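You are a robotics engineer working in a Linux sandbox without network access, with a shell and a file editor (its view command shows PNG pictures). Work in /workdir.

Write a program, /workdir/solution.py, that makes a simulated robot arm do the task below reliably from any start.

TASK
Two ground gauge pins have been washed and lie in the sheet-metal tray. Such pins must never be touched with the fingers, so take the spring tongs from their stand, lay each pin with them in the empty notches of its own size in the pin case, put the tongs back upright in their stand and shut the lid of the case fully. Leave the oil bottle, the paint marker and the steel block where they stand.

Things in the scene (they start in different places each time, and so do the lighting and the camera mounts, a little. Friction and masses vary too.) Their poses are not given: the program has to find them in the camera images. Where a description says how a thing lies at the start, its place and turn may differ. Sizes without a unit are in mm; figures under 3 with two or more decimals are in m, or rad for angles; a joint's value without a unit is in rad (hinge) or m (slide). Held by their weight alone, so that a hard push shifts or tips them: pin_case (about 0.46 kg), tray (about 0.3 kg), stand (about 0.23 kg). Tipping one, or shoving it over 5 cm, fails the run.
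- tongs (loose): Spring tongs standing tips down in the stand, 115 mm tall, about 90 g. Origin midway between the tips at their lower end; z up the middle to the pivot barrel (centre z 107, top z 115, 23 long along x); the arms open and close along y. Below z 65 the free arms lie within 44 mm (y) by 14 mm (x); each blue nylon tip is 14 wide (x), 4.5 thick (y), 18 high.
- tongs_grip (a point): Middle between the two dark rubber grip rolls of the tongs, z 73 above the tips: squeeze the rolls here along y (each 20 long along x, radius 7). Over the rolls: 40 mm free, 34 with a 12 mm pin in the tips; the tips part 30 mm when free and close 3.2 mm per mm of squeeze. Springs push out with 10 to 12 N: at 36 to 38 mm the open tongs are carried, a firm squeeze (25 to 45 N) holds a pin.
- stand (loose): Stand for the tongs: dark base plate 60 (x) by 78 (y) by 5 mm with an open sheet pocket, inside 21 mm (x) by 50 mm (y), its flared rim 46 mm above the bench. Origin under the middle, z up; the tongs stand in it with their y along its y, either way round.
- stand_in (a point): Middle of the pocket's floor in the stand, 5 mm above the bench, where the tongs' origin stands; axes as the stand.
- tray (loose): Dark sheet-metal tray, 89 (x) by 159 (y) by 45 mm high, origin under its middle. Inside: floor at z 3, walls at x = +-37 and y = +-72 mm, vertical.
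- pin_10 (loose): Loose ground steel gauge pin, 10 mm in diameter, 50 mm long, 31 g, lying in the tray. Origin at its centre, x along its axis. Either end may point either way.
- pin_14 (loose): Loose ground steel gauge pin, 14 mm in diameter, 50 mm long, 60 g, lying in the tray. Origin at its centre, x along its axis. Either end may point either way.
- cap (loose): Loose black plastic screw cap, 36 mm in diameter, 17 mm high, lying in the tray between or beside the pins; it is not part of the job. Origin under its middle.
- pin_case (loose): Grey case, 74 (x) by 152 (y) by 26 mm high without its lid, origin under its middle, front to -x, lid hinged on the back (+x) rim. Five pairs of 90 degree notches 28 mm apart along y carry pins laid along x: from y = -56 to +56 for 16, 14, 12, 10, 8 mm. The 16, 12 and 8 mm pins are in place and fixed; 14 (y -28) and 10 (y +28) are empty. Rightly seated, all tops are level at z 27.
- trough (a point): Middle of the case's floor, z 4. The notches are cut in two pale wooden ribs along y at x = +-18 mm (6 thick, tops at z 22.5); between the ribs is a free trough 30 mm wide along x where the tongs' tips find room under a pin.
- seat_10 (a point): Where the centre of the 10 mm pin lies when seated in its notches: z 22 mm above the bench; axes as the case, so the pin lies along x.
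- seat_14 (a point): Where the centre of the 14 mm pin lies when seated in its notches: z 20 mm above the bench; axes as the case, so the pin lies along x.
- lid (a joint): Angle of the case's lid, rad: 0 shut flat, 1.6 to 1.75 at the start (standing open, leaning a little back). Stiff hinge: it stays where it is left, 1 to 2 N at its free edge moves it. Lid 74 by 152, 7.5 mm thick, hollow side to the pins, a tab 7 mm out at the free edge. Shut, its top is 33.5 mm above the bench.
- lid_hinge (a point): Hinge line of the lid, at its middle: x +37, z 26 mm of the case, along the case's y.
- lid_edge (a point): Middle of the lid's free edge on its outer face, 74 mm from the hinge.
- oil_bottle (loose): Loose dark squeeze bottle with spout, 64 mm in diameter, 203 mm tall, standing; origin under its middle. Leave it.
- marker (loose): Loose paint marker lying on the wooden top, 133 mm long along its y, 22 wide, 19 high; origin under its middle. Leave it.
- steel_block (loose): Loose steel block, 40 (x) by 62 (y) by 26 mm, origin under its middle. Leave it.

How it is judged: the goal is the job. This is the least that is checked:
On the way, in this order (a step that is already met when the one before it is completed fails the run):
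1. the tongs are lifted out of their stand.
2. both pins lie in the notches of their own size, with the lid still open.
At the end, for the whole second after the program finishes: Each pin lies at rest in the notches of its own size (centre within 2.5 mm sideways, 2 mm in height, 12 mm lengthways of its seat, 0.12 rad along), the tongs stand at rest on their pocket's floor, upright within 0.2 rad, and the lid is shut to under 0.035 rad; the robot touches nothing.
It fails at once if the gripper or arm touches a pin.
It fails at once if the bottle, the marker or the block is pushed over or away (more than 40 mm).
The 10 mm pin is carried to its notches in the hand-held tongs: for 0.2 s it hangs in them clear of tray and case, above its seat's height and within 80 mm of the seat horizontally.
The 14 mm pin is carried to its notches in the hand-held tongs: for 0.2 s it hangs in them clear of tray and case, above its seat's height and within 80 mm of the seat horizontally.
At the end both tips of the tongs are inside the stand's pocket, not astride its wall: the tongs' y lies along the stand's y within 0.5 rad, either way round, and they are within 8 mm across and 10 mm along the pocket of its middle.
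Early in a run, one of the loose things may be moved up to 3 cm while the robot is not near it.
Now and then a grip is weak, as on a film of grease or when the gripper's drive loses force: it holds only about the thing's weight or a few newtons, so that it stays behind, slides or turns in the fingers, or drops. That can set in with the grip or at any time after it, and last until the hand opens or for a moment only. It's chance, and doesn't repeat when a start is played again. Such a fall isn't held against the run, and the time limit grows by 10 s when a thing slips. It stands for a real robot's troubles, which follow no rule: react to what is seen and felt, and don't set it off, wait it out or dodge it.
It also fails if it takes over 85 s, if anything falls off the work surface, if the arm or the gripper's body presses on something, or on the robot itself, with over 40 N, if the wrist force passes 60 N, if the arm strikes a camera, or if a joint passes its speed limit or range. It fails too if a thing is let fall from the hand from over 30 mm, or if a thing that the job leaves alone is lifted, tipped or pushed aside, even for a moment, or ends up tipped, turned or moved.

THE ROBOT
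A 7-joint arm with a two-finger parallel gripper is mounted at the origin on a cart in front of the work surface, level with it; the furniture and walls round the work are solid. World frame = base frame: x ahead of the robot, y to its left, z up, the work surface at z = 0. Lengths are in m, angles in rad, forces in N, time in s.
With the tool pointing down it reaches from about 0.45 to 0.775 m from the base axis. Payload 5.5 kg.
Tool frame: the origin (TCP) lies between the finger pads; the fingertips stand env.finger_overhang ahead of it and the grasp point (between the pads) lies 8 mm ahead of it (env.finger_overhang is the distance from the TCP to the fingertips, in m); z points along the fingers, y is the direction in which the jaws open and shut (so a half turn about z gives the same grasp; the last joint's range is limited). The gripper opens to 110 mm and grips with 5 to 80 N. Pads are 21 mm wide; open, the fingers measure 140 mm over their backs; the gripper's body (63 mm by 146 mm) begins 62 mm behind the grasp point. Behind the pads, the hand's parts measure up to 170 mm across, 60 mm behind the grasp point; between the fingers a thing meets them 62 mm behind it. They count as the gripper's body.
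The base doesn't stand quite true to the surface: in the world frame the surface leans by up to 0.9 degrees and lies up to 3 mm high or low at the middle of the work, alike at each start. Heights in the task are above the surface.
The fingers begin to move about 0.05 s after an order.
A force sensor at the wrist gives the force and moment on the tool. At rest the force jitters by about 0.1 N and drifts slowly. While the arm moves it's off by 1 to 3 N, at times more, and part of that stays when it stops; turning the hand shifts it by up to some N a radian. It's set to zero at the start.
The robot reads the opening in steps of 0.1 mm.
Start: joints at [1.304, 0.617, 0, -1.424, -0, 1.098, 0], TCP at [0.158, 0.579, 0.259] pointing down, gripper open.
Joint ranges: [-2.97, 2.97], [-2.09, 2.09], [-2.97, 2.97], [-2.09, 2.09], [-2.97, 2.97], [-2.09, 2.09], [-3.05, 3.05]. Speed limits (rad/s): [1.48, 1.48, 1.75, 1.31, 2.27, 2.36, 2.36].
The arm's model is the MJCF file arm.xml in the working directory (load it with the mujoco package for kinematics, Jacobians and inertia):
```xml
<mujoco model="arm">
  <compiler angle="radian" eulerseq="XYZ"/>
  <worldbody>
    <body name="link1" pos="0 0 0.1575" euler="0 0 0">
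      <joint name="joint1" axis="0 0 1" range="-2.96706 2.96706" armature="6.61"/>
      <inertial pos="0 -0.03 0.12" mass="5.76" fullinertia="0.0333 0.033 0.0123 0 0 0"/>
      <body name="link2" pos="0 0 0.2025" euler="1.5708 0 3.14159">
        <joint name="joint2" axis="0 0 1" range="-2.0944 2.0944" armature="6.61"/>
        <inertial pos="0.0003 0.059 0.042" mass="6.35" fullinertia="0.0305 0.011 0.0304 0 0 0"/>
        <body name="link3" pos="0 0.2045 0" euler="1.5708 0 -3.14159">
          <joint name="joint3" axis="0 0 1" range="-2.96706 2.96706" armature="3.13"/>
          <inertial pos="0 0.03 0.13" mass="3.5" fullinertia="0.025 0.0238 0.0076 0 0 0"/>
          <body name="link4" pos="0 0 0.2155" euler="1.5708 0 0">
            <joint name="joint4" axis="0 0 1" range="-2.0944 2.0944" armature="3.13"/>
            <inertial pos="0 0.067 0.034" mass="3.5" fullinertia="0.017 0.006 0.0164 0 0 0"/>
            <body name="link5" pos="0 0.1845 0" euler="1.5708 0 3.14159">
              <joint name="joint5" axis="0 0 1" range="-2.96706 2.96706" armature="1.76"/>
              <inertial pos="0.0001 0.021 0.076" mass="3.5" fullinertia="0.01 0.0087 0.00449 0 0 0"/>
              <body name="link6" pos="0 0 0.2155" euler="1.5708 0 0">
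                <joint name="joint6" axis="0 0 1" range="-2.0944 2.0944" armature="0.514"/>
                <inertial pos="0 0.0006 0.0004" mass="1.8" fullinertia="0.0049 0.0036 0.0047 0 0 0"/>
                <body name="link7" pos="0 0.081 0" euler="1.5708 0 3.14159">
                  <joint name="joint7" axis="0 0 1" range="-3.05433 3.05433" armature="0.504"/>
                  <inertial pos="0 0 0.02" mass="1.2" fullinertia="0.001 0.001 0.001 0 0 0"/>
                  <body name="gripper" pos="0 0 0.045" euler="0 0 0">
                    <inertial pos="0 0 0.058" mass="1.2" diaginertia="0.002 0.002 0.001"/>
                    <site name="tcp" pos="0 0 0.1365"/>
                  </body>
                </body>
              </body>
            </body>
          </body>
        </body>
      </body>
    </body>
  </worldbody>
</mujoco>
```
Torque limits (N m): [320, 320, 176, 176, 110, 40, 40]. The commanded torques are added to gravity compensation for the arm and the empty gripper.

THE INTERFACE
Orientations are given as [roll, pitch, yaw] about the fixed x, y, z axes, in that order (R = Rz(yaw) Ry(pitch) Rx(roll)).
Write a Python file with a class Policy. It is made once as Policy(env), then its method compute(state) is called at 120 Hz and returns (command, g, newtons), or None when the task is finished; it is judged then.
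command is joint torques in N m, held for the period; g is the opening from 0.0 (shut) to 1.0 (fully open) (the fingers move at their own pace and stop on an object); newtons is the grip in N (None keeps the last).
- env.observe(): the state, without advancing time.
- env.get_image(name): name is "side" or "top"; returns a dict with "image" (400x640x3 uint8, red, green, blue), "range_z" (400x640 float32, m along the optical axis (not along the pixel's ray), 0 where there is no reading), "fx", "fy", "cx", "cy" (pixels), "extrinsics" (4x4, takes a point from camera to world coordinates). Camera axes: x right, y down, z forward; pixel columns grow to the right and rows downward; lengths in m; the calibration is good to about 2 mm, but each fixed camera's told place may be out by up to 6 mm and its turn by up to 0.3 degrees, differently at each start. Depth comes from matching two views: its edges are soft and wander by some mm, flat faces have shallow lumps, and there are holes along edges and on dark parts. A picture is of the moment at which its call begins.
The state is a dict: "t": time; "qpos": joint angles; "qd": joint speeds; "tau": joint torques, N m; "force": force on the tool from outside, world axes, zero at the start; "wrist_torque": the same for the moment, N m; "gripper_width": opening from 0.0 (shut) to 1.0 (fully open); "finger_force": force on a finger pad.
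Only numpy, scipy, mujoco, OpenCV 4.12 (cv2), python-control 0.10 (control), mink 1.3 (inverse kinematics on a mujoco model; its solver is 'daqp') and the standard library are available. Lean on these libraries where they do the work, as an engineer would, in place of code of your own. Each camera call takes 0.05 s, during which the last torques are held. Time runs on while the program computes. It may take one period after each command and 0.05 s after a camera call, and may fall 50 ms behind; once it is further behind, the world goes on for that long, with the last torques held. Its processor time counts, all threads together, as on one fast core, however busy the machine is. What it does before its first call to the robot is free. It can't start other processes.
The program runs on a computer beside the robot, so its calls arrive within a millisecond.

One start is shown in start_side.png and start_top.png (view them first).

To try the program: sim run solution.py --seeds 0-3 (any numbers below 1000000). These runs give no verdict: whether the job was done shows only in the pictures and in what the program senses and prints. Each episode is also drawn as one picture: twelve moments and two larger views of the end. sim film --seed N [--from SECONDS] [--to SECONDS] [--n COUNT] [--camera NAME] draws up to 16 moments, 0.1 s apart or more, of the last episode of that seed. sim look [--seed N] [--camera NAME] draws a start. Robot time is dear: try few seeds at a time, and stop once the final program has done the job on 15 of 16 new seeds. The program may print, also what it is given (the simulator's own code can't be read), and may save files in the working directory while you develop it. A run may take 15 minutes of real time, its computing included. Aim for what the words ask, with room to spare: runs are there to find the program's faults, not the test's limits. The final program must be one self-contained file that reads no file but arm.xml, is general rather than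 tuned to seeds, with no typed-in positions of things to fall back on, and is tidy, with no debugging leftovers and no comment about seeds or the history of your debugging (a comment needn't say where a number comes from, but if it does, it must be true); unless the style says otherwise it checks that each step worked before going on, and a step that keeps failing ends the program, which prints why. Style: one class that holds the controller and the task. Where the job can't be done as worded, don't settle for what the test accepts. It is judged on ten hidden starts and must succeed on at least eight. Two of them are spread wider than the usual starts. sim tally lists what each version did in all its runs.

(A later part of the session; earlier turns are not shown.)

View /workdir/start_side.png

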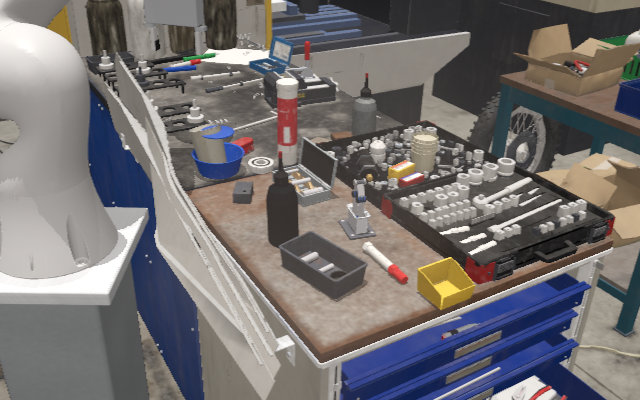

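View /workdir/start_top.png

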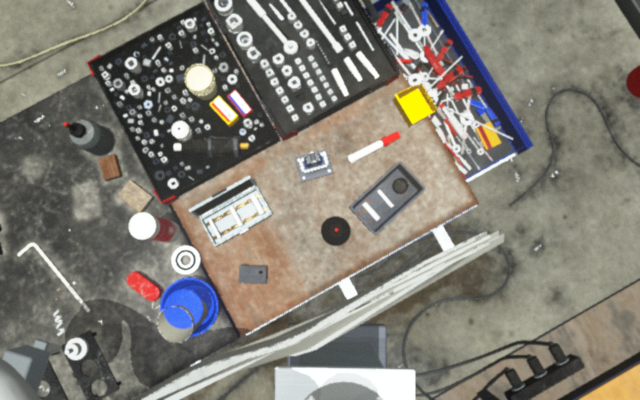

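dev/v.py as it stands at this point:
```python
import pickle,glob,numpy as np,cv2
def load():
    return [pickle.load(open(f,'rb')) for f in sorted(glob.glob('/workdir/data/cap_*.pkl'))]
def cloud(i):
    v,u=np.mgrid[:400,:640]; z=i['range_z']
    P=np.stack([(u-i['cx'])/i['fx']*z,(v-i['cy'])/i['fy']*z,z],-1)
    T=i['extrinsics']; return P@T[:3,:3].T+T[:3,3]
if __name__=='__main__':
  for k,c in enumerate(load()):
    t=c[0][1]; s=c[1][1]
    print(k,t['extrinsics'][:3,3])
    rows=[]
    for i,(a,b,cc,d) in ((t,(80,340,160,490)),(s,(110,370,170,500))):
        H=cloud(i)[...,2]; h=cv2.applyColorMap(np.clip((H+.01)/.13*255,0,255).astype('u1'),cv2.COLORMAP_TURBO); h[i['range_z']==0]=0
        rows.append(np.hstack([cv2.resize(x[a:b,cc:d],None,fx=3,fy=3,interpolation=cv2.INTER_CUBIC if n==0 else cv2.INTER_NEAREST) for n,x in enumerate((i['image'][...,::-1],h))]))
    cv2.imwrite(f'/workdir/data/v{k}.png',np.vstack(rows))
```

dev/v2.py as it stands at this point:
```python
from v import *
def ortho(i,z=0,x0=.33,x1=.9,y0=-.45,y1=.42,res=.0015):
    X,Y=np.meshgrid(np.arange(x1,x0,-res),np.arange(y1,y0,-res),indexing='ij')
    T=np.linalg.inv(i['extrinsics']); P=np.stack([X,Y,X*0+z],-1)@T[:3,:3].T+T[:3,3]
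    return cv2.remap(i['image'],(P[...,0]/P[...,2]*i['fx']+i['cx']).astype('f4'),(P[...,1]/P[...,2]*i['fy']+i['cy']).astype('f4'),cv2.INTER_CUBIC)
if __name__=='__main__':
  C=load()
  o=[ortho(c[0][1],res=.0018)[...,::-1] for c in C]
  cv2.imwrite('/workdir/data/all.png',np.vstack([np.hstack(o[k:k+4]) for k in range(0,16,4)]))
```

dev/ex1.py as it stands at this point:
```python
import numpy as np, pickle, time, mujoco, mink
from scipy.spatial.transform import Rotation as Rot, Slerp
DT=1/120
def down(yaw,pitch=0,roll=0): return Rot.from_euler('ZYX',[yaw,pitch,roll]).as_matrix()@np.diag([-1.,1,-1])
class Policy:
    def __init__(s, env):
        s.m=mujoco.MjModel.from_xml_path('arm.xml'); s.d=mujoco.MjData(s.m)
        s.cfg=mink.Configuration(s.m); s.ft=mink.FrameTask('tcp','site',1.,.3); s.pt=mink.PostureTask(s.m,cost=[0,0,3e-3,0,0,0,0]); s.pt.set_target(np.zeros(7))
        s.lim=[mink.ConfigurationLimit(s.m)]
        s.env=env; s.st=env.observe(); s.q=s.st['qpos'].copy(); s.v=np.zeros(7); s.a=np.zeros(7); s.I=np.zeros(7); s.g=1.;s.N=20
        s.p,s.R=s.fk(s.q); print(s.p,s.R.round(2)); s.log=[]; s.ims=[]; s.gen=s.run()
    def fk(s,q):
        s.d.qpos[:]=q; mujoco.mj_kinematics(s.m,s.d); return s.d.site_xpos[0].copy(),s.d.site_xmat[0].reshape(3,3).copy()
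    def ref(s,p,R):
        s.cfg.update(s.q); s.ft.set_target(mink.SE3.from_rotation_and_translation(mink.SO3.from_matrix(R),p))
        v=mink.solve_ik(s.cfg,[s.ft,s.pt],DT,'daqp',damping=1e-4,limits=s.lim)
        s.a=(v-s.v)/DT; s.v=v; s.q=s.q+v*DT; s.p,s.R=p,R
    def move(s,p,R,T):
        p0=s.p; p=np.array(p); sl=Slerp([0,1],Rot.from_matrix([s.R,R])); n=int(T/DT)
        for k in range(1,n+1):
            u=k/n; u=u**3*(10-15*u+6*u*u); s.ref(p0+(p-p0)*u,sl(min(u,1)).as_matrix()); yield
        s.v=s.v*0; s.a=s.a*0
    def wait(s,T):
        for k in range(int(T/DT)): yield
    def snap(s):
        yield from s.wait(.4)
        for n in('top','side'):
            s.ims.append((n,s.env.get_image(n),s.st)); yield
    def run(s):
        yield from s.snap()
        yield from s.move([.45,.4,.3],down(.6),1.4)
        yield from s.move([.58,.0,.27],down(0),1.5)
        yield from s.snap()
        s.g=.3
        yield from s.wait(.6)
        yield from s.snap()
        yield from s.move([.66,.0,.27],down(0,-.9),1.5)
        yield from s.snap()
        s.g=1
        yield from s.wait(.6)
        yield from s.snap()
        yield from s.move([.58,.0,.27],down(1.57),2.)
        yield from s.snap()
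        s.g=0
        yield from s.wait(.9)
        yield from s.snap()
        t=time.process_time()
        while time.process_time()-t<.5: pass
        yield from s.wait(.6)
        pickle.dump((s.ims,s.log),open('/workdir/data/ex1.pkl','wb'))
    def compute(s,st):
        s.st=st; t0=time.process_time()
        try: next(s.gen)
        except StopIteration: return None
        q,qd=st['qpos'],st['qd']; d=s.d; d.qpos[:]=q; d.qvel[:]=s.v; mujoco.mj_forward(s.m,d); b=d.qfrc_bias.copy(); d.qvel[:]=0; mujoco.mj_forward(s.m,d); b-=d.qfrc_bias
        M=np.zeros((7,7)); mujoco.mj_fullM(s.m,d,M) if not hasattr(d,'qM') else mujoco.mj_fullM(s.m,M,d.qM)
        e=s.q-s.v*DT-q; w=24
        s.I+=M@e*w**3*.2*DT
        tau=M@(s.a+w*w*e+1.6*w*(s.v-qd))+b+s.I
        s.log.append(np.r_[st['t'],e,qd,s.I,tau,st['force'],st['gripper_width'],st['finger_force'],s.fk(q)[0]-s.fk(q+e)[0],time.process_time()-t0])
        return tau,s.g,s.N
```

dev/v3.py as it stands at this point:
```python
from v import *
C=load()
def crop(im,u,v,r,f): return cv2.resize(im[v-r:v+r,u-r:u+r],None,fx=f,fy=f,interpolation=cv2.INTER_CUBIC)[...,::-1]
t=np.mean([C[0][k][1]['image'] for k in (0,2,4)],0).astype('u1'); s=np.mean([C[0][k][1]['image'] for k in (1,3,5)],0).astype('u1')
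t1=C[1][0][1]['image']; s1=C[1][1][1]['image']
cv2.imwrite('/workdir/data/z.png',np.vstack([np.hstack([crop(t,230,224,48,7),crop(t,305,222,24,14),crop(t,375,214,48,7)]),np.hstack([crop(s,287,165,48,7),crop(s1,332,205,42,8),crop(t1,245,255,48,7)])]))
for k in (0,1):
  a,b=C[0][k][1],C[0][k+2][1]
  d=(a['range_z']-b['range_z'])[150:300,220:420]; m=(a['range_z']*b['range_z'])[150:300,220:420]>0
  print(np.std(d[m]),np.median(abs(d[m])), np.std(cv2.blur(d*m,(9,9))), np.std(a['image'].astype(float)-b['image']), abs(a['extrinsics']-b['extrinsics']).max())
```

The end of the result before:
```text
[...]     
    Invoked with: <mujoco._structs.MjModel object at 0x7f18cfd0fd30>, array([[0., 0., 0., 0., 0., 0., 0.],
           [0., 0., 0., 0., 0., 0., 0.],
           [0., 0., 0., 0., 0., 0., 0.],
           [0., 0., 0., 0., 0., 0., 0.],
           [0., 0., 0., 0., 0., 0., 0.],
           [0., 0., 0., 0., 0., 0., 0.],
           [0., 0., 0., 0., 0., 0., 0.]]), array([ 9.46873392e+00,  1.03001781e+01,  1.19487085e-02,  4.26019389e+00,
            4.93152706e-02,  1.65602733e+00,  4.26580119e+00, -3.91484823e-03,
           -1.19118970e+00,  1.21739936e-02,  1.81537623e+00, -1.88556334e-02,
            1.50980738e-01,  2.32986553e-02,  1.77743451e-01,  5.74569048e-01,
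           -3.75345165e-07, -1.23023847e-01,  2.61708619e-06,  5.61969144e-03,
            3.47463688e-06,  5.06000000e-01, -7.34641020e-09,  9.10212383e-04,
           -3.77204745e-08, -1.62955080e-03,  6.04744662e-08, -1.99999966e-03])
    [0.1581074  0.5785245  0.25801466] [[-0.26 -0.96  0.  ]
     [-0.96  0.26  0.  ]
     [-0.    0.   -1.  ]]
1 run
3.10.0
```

```bash
cd /workdir; sed -i 's/; mujoco.mj_fullM(s.m,d,M) if.*/; mujoco.mj_fullM(s.m,d,M)/' dev/ex1.py; sim run dev/ex1.py --seeds 1; cat > dev/p1.py <<'E'
import pickle,numpy as np,cv2,matplotlib; matplotlib.use('Agg'); import matplotlib.pyplot as plt
ims,L=pickle.load(open('/workdir/data/ex1.pkl','rb')); L=np.array(L); t=L[:,0]
f,a=plt.subplots(7,1,figsize=(16,14))
for x,(i,j,n) in zip(a,[(1,8,'e'),(8,15,'qd'),(15,22,'I'),(29,32,'F'),(32,34,'g'),(34,37,'dp'),(37,38,'cpu')]): x.plot(t,L[:,i:j]); x.set_ylabel(n); x.grid()
plt.tight_layout(); plt.savefig('/workdir/data/p.png')
o=[np.hstack([ims[k][1]['image'],ims[k+1][1]['image']]) for k in range(2,len(ims),2)]
cv2.imwrite('/workdir/data/z.png',np.hstack([np.vstack(o[:3]),np.vstack(o[3:])])[...,::-1])
E
python dev/p1.py
```

View /workdir/data/z.png

View /workdir/data/p.png

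```text
seed 1: ran (14.14 s, 0.12 s of it while the program computed)
  peaks (forces smoothed over 0.04 s; joint_speed as a share of its limit): {'wrist_N': 2.59, 'joint_speed': 1.0}
  printed:
    [0.1581074  0.5785245  0.25801466] [[-0.26 -0.96  0.  ]
     [-0.96  0.26  0.  ]
     [-0.    0.   -1.  ]]
seed 1 drawn, picture: /workdir/pics/film_18_1.png
1 run
```

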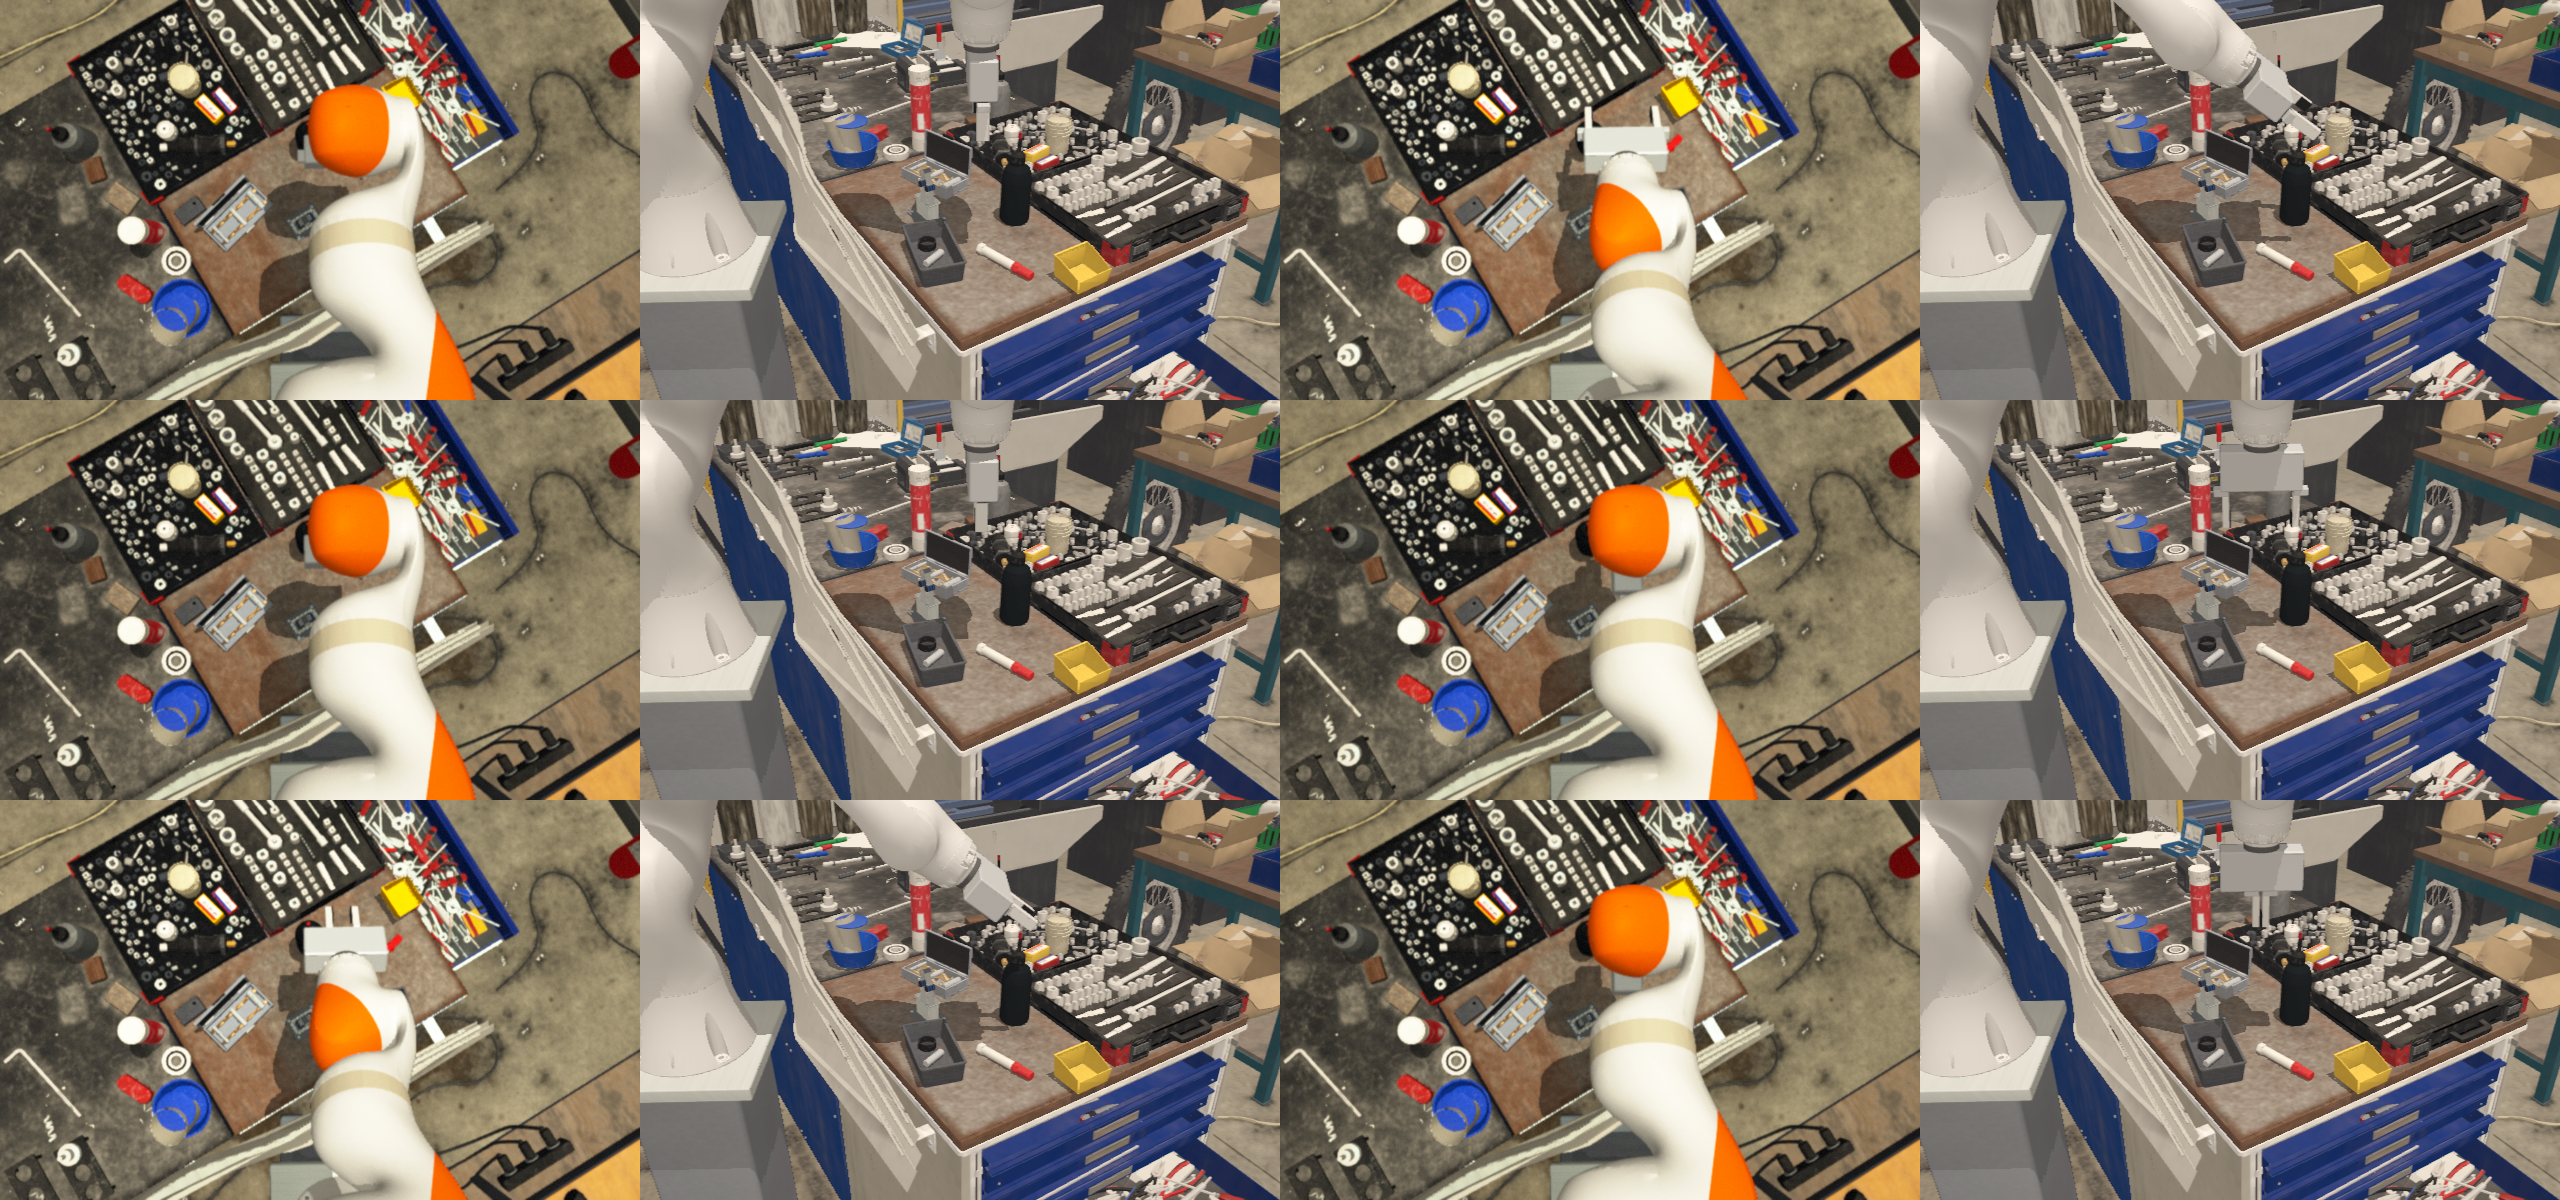

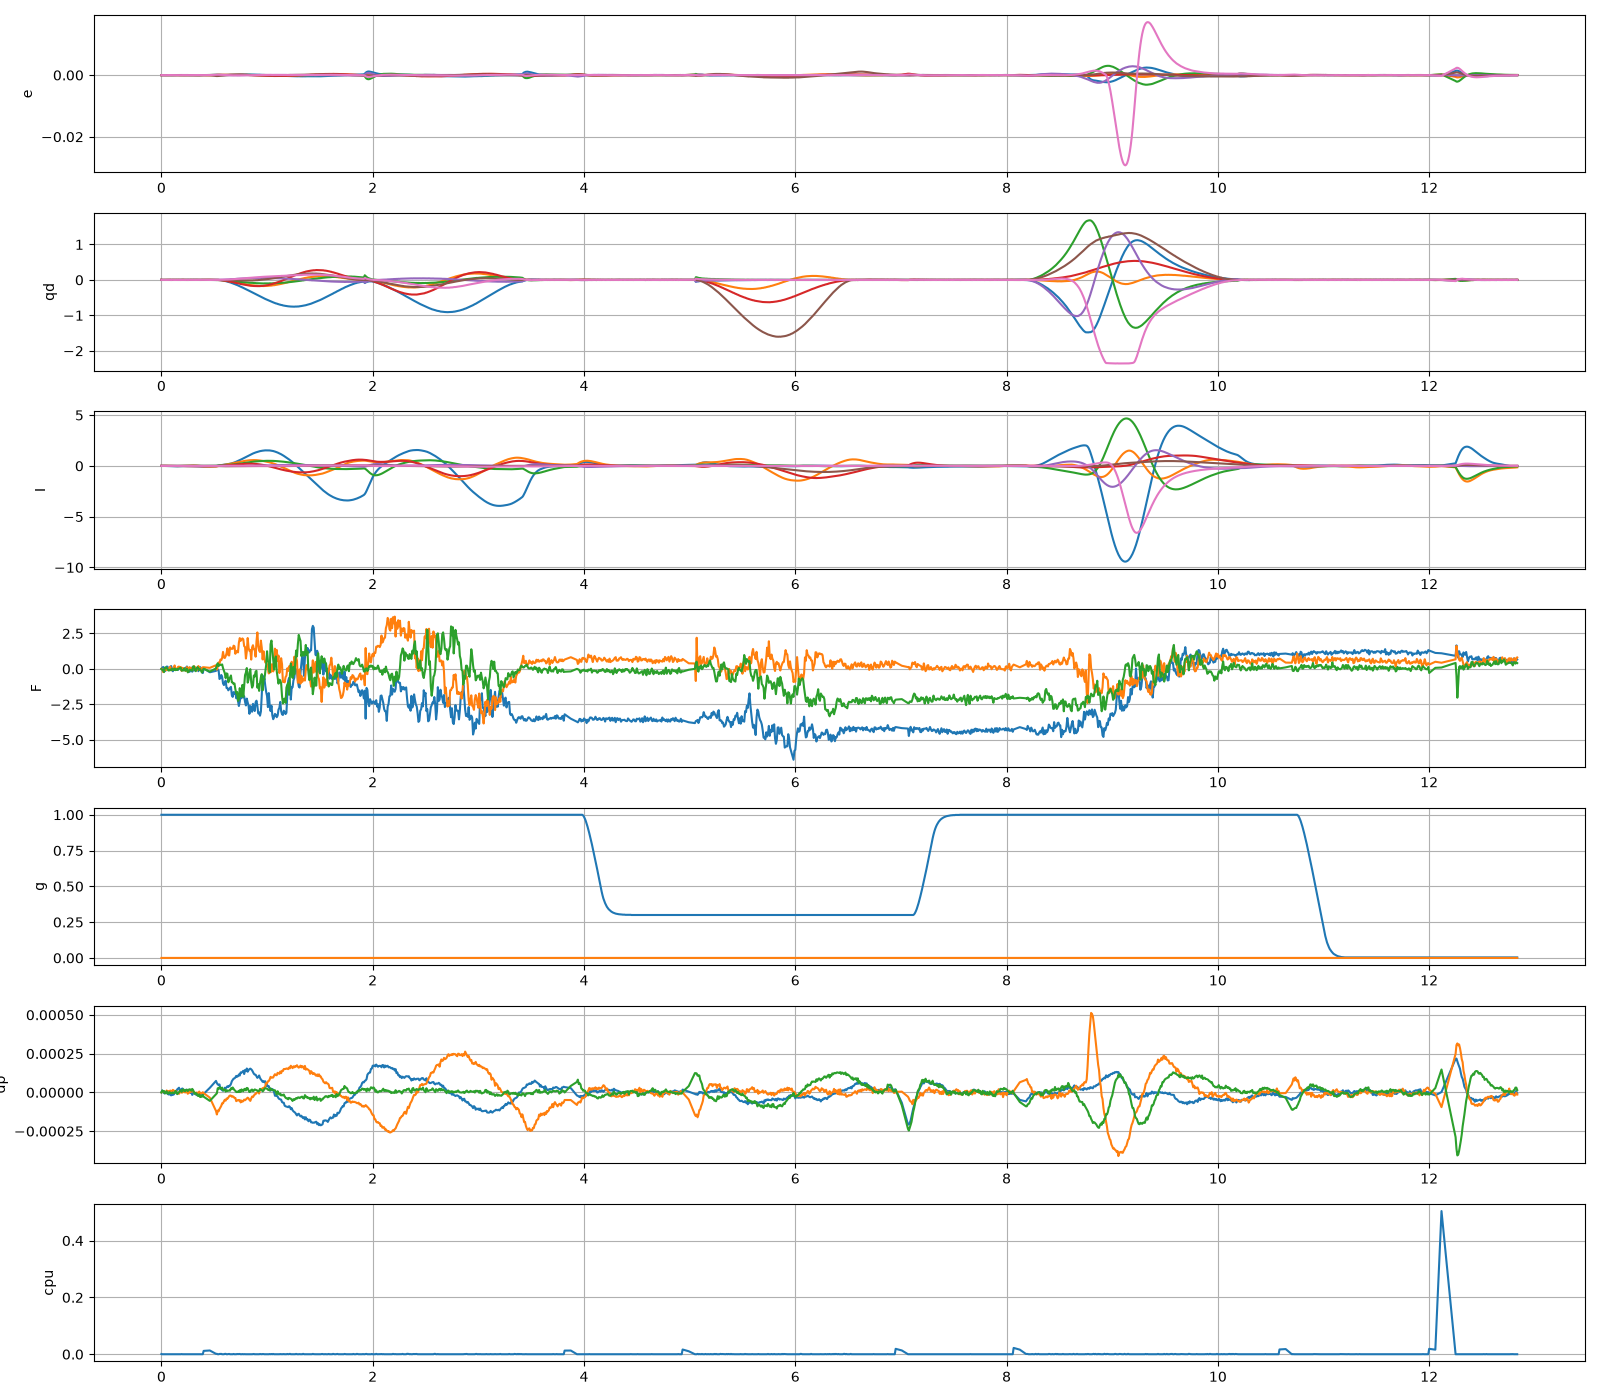

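```bash
cd /workdir; cat > dev/p2.py <<'E'
import pickle,numpy as np,cv2,mujoco,matplotlib; matplotlib.use('Agg'); import matplotlib.pyplot as plt
ims,L=pickle.load(open('/workdir/data/ex1.pkl','rb'))
m=mujoco.MjModel.from_xml_path('/workdir/arm.xml'); d=mujoco.MjData(m)
def fk(q):
    d.qpos[:]=q; mujoco.mj_kinematics(m,d); return d.site_xpos[0].copy(),d.site_xmat[0].reshape(3,3).copy()
def samp(i,P):
    T=np.linalg.inv(i['extrinsics']); P=P@T[:3,:3].T+T[:3,3]
    return cv2.remap(i['image'],(P[...,0]/P[...,2]*i['fx']+i['cx']).astype('f4'),(P[...,1]/P[...,2]*i['fy']+i['cy']).astype('f4'),cv2.INTER_CUBIC)
f,a=plt.subplots(2,3,figsize=(21,14)); a=a.ravel()
A,B=np.meshgrid(np.arange(-110,110,.5),np.arange(-180,40,.5))
for x,(k,ax,off) in zip(a,[(6,0,-31.5),(8,0,-31.5),(11,0,31.5),(13,0,10.5),(3,1,-73),(9,1,-70)]):
    n,i,st=ims[k]; p,R=fk(st['qpos'])
    P=np.stack([A*0+off,A,B] if ax==0 else [A,A*0+off,B],-1)/1000
    x.imshow(samp(i,P@R.T+p),extent=(-110,110,40,-180)); x.set_title(f'{n} {k} {off}'); x.set_xticks(range(-100,101,20)); x.set_yticks(range(-180,41,10)); x.grid(alpha=.3)
plt.tight_layout(); plt.savefig('/workdir/data/p.png',dpi=95)
E
python dev/p2.py
```

View /workdir/data/p.png

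View /workdir/pics/film_18_1.png

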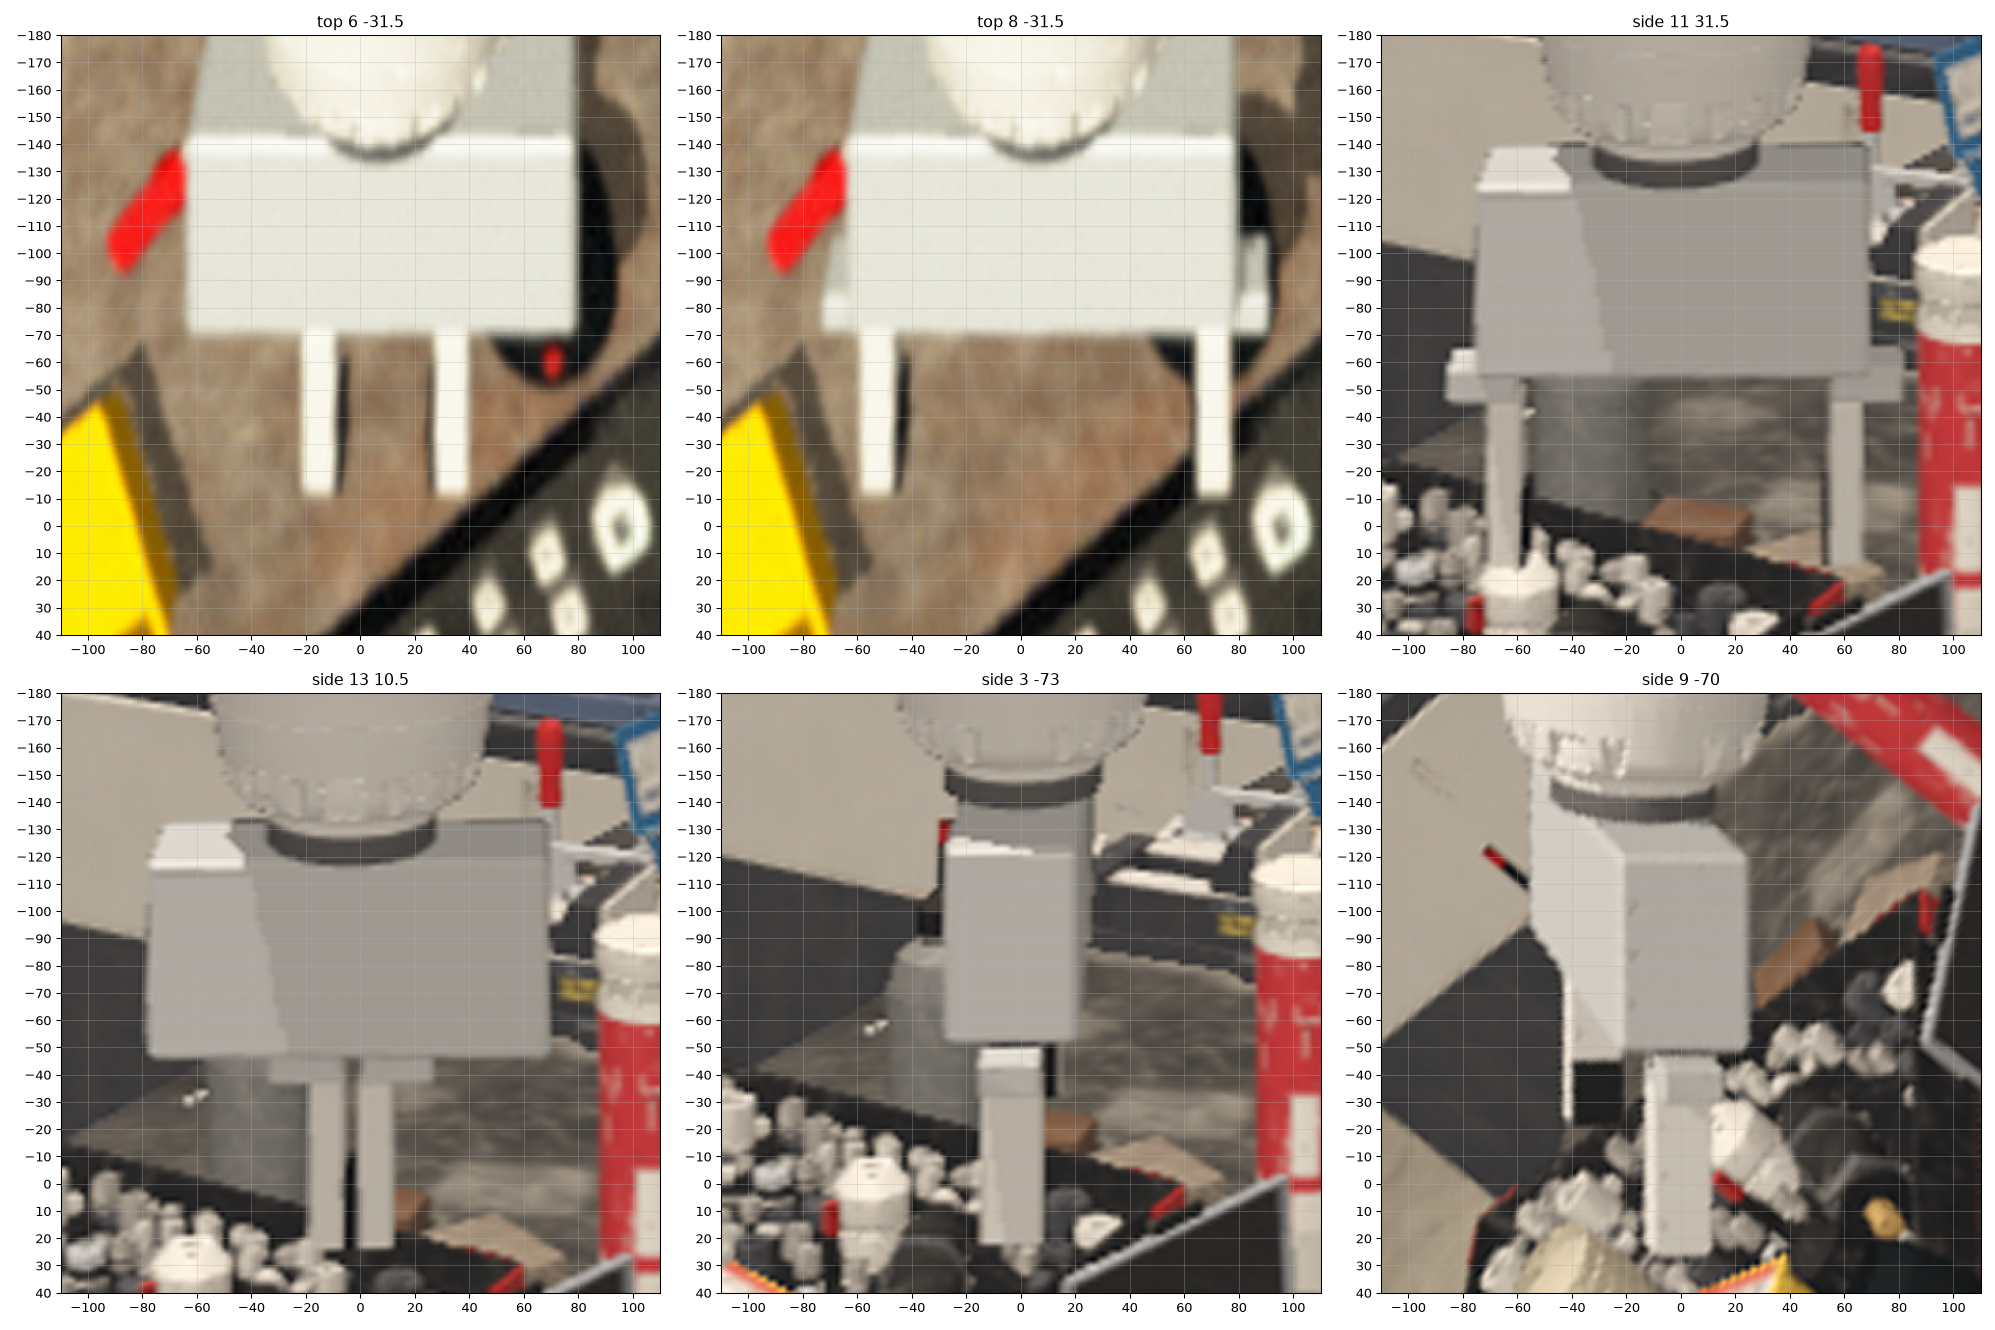

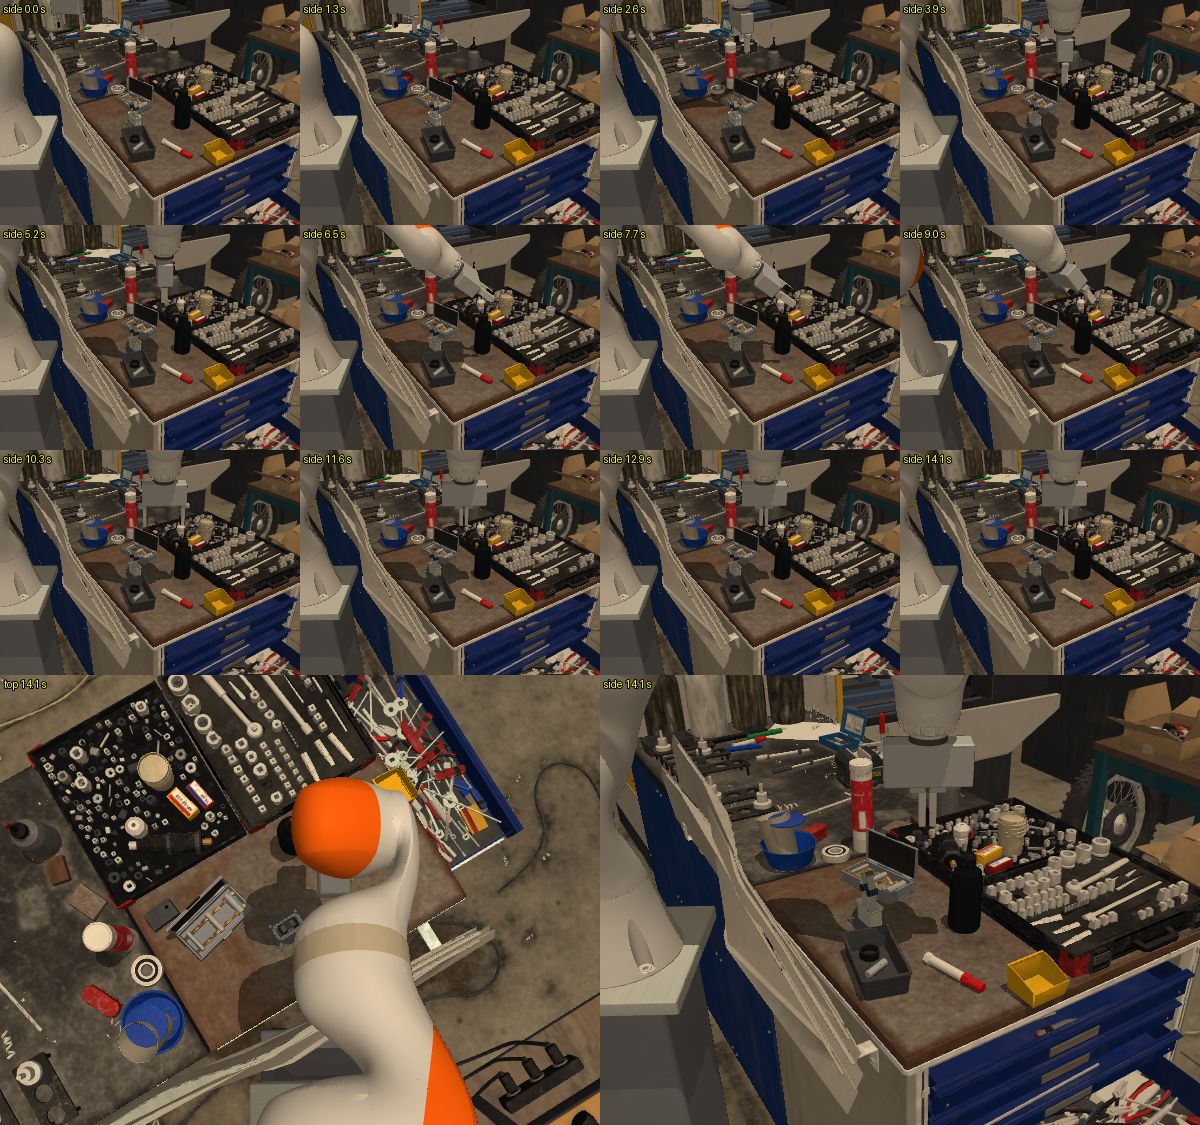

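```bash
cd /workdir; cat > dev/v4.py <<'E'
from v import *
from v2 import ortho
import matplotlib; matplotlib.use('Agg'); import matplotlib.pyplot as plt
C=load(); res=[]
for c in C:
  o=[]
  for k in (0,1):
    i=dict(c[k][1]); Z=np.array([c[k+j][1]['range_z'] for j in (0,2,4)]); i['range_z']=Z.sum(0)/np.maximum((Z>0).sum(0),1)
    P=cloud(i); im=i['image'].astype(float)
    m=(abs(P[...,2])<.02)&(np.hypot(P[...,0]-.55,P[...,1])<.33)&(im[...,0]>im[...,2]*1.2)
    m=cv2.erode(m.astype('u1'),np.ones((5,5)))>0
    p=P[m]; A=np.c_[p[:,0]-.55,p[:,1],np.ones(len(p))]; w=np.ones(len(p),bool)
    for _ in range(4):
        x=np.linalg.lstsq(A[w],p[w,2],rcond=None)[0]; r=p[:,2]-A@x; w=abs(r)<.006
    o+=list(x*1000)+[r[w].std()*1000]
  print(np.round(o,1)); res.append(o)
print(np.mean(res,0).round(1),np.std(res,0).round(1))
f,a=plt.subplots(4,3,figsize=(21,18))
for r,k in enumerate((1,4,11,8)):
    im=ortho(C[k][0][1],z=.02,x0=.35,x1=.75,y0=-.3,y1=.35,res=.001).astype(float)
    a[r,0].imshow(im/255); a[r,1].imshow((im[...,0]-im[...,2])/(im.sum(-1)+30),vmin=-.1,vmax=.3);a[r,2].imshow(im[...,2],cmap='gray')
plt.tight_layout(); plt.savefig('/workdir/data/p.png',dpi=95)
E
python dev/v4.py
```

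View /workdir/data/p.png

```text
[-1.6 -5.4 -0.7  2.2 -2.1 -8.4 -2.3  2. ]
[ 2.9 -7.5 -6.5  2.2 -2.2  1.5  0.6  2.2]
[  0.4 -11.2   3.9   2.2   3.7  -9.2  -5.1   2.1]
[ 3.1 -4.7 -0.4  2.2  9.1  2.9  1.1  2.2]
[  2.8 -10.5   1.2   2.2   8.4  -5.2   1.9   2.3]
[ 0.3 -8.5 -6.4  2.2  0.2 -7.6  4.6  2. ]
[-2.9 -7.7 -3.   2.1  0.3  0.7  2.5  2.1]
[ 7.2 -4.7  2.2  2.1  1.8 -5.   0.6  2.1]
[ 2.  -2.5 -2.2  2.3 -2.7 -6.6  8.7  1.9]
[-1.8 -8.4  0.2  2.2 -1.3 -7.6  0.3  2. ]
[ 2.  -6.9  3.1  2.3  3.  -0.8  1.9  2.2]
[-2.7 -8.5  2.4  2.2 -2.3 -4.   7.6  2.3]
[ 5.6 -6.6  0.2  2.2  1.2 -4.2 -0.3  2.3]
[ 4.3 -8.5  5.9  2.2 -0.8 -3.2  4.7  2.3]
[-0.7 -9.4  4.1  2.1  4.5 -5.9 -2.8  1.9]
[-1.2 -4.2  1.   2.3 -0.6 -5.  -1.3  2.3]
[ 1.2 -7.2  0.3  2.2  1.3 -4.2  1.4  2.1] [2.9 2.3 3.4 0.1 3.5 3.5 3.5 0.1]
```

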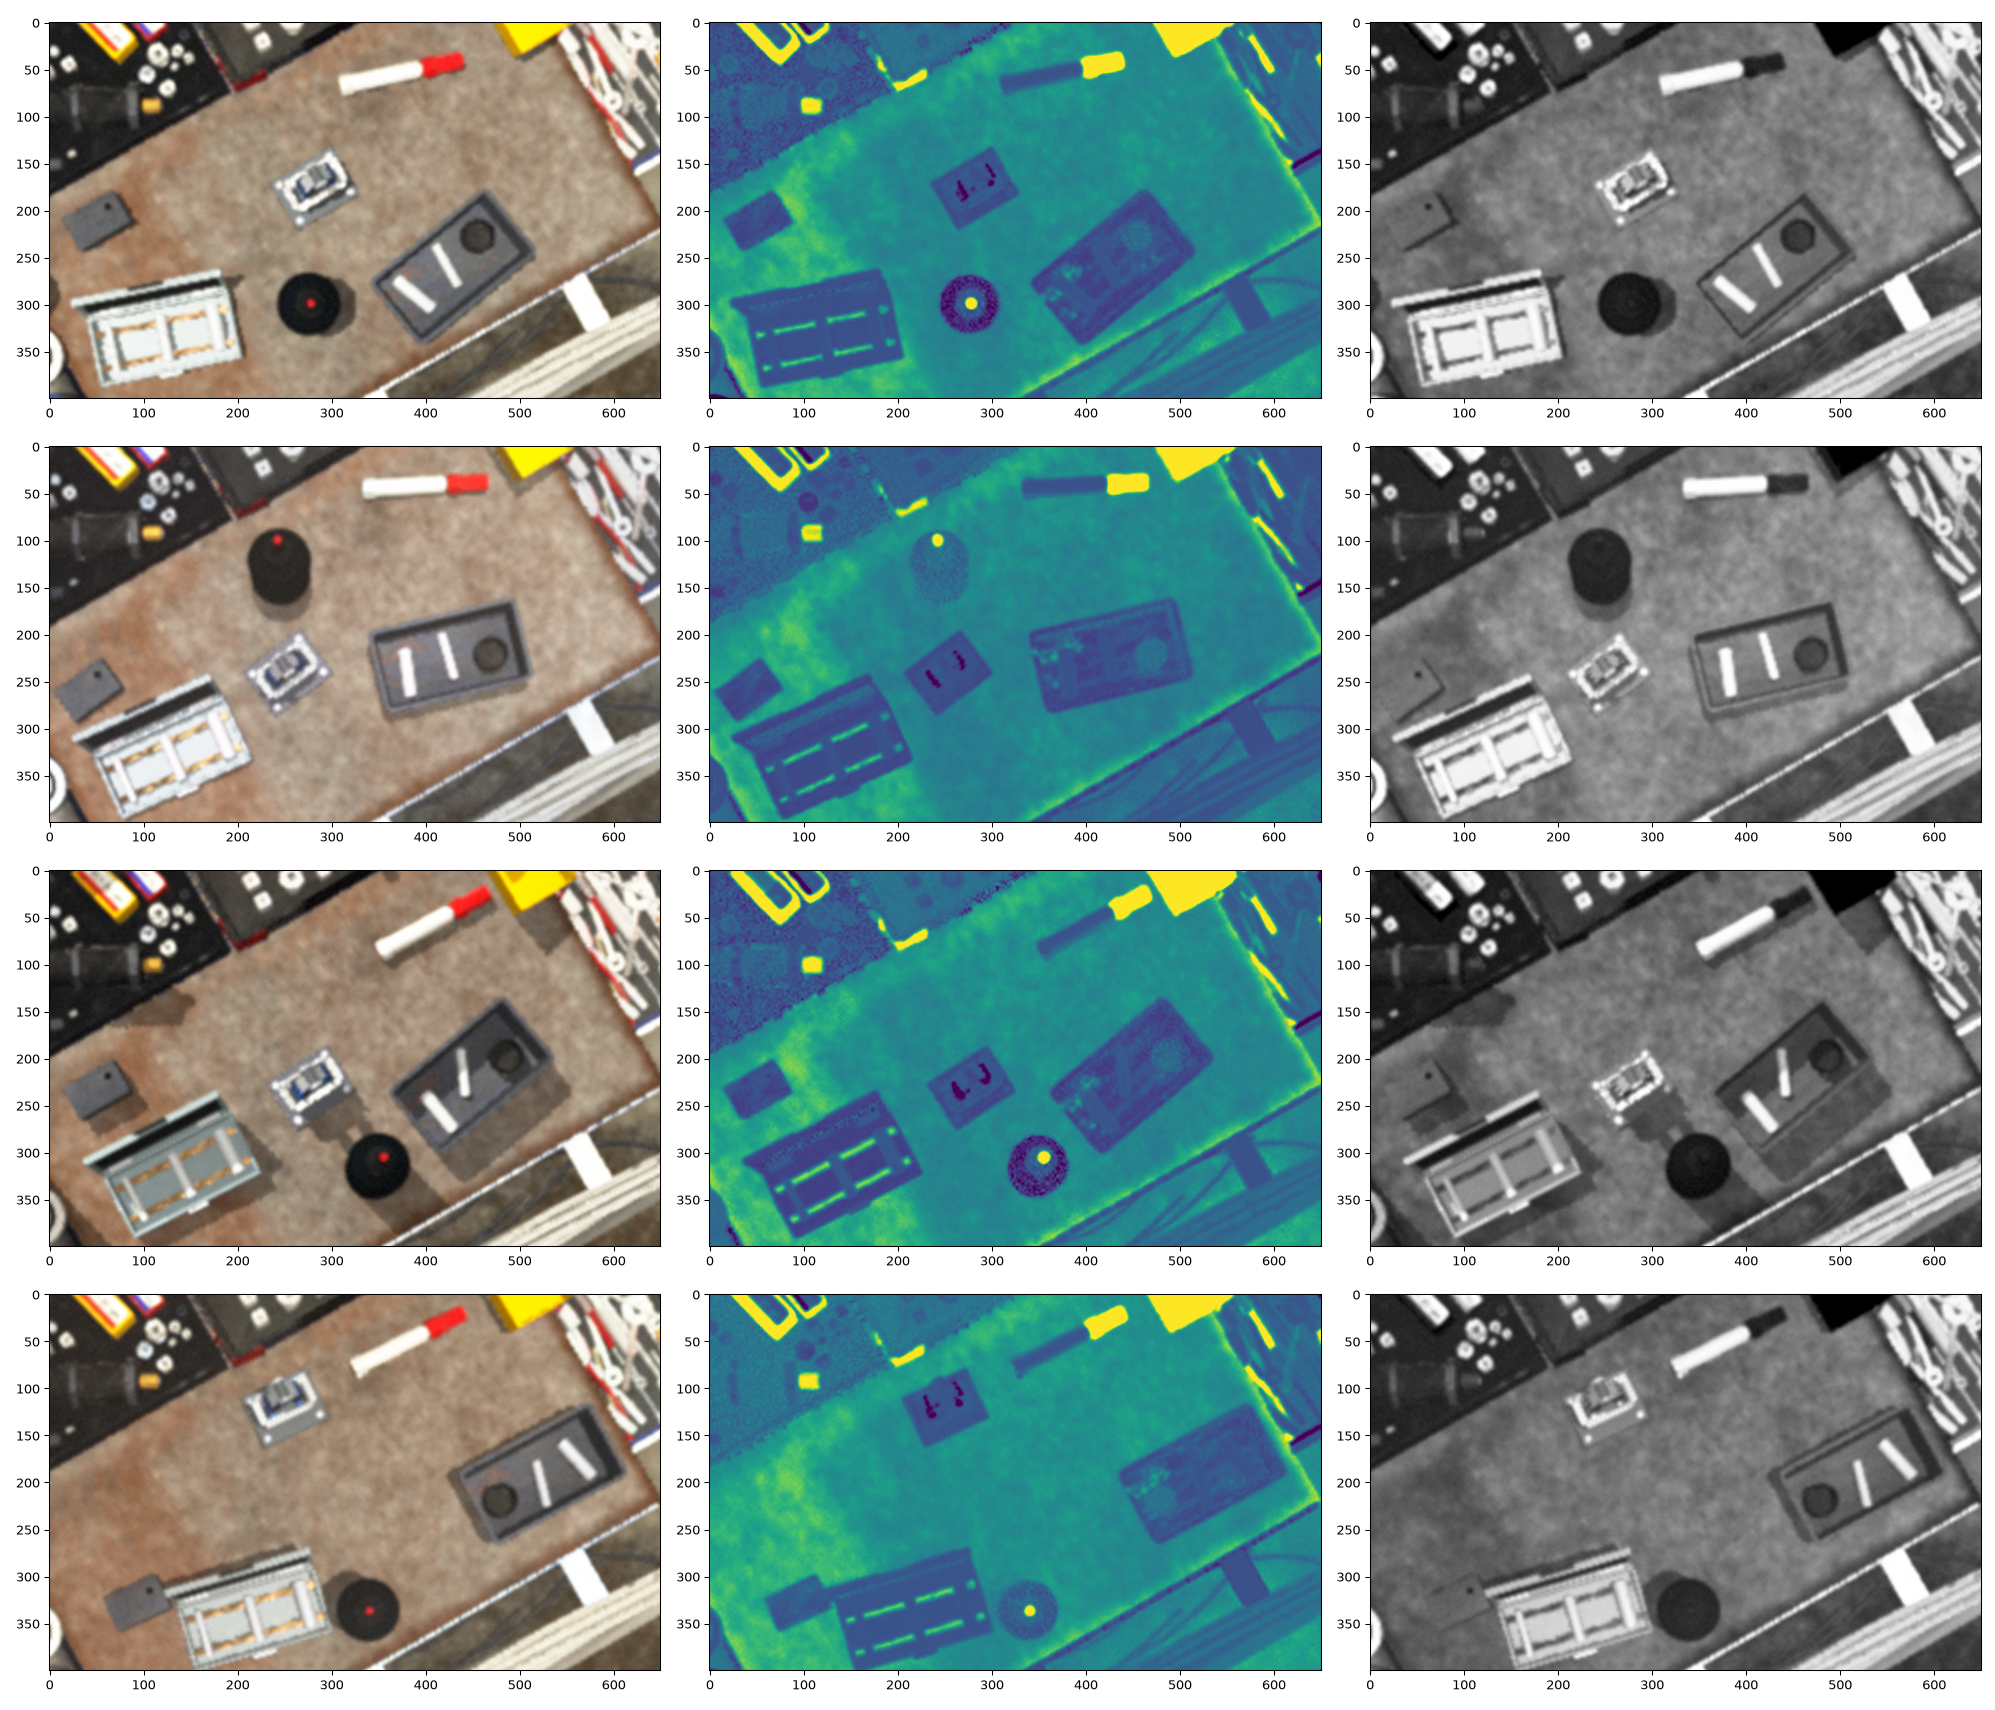

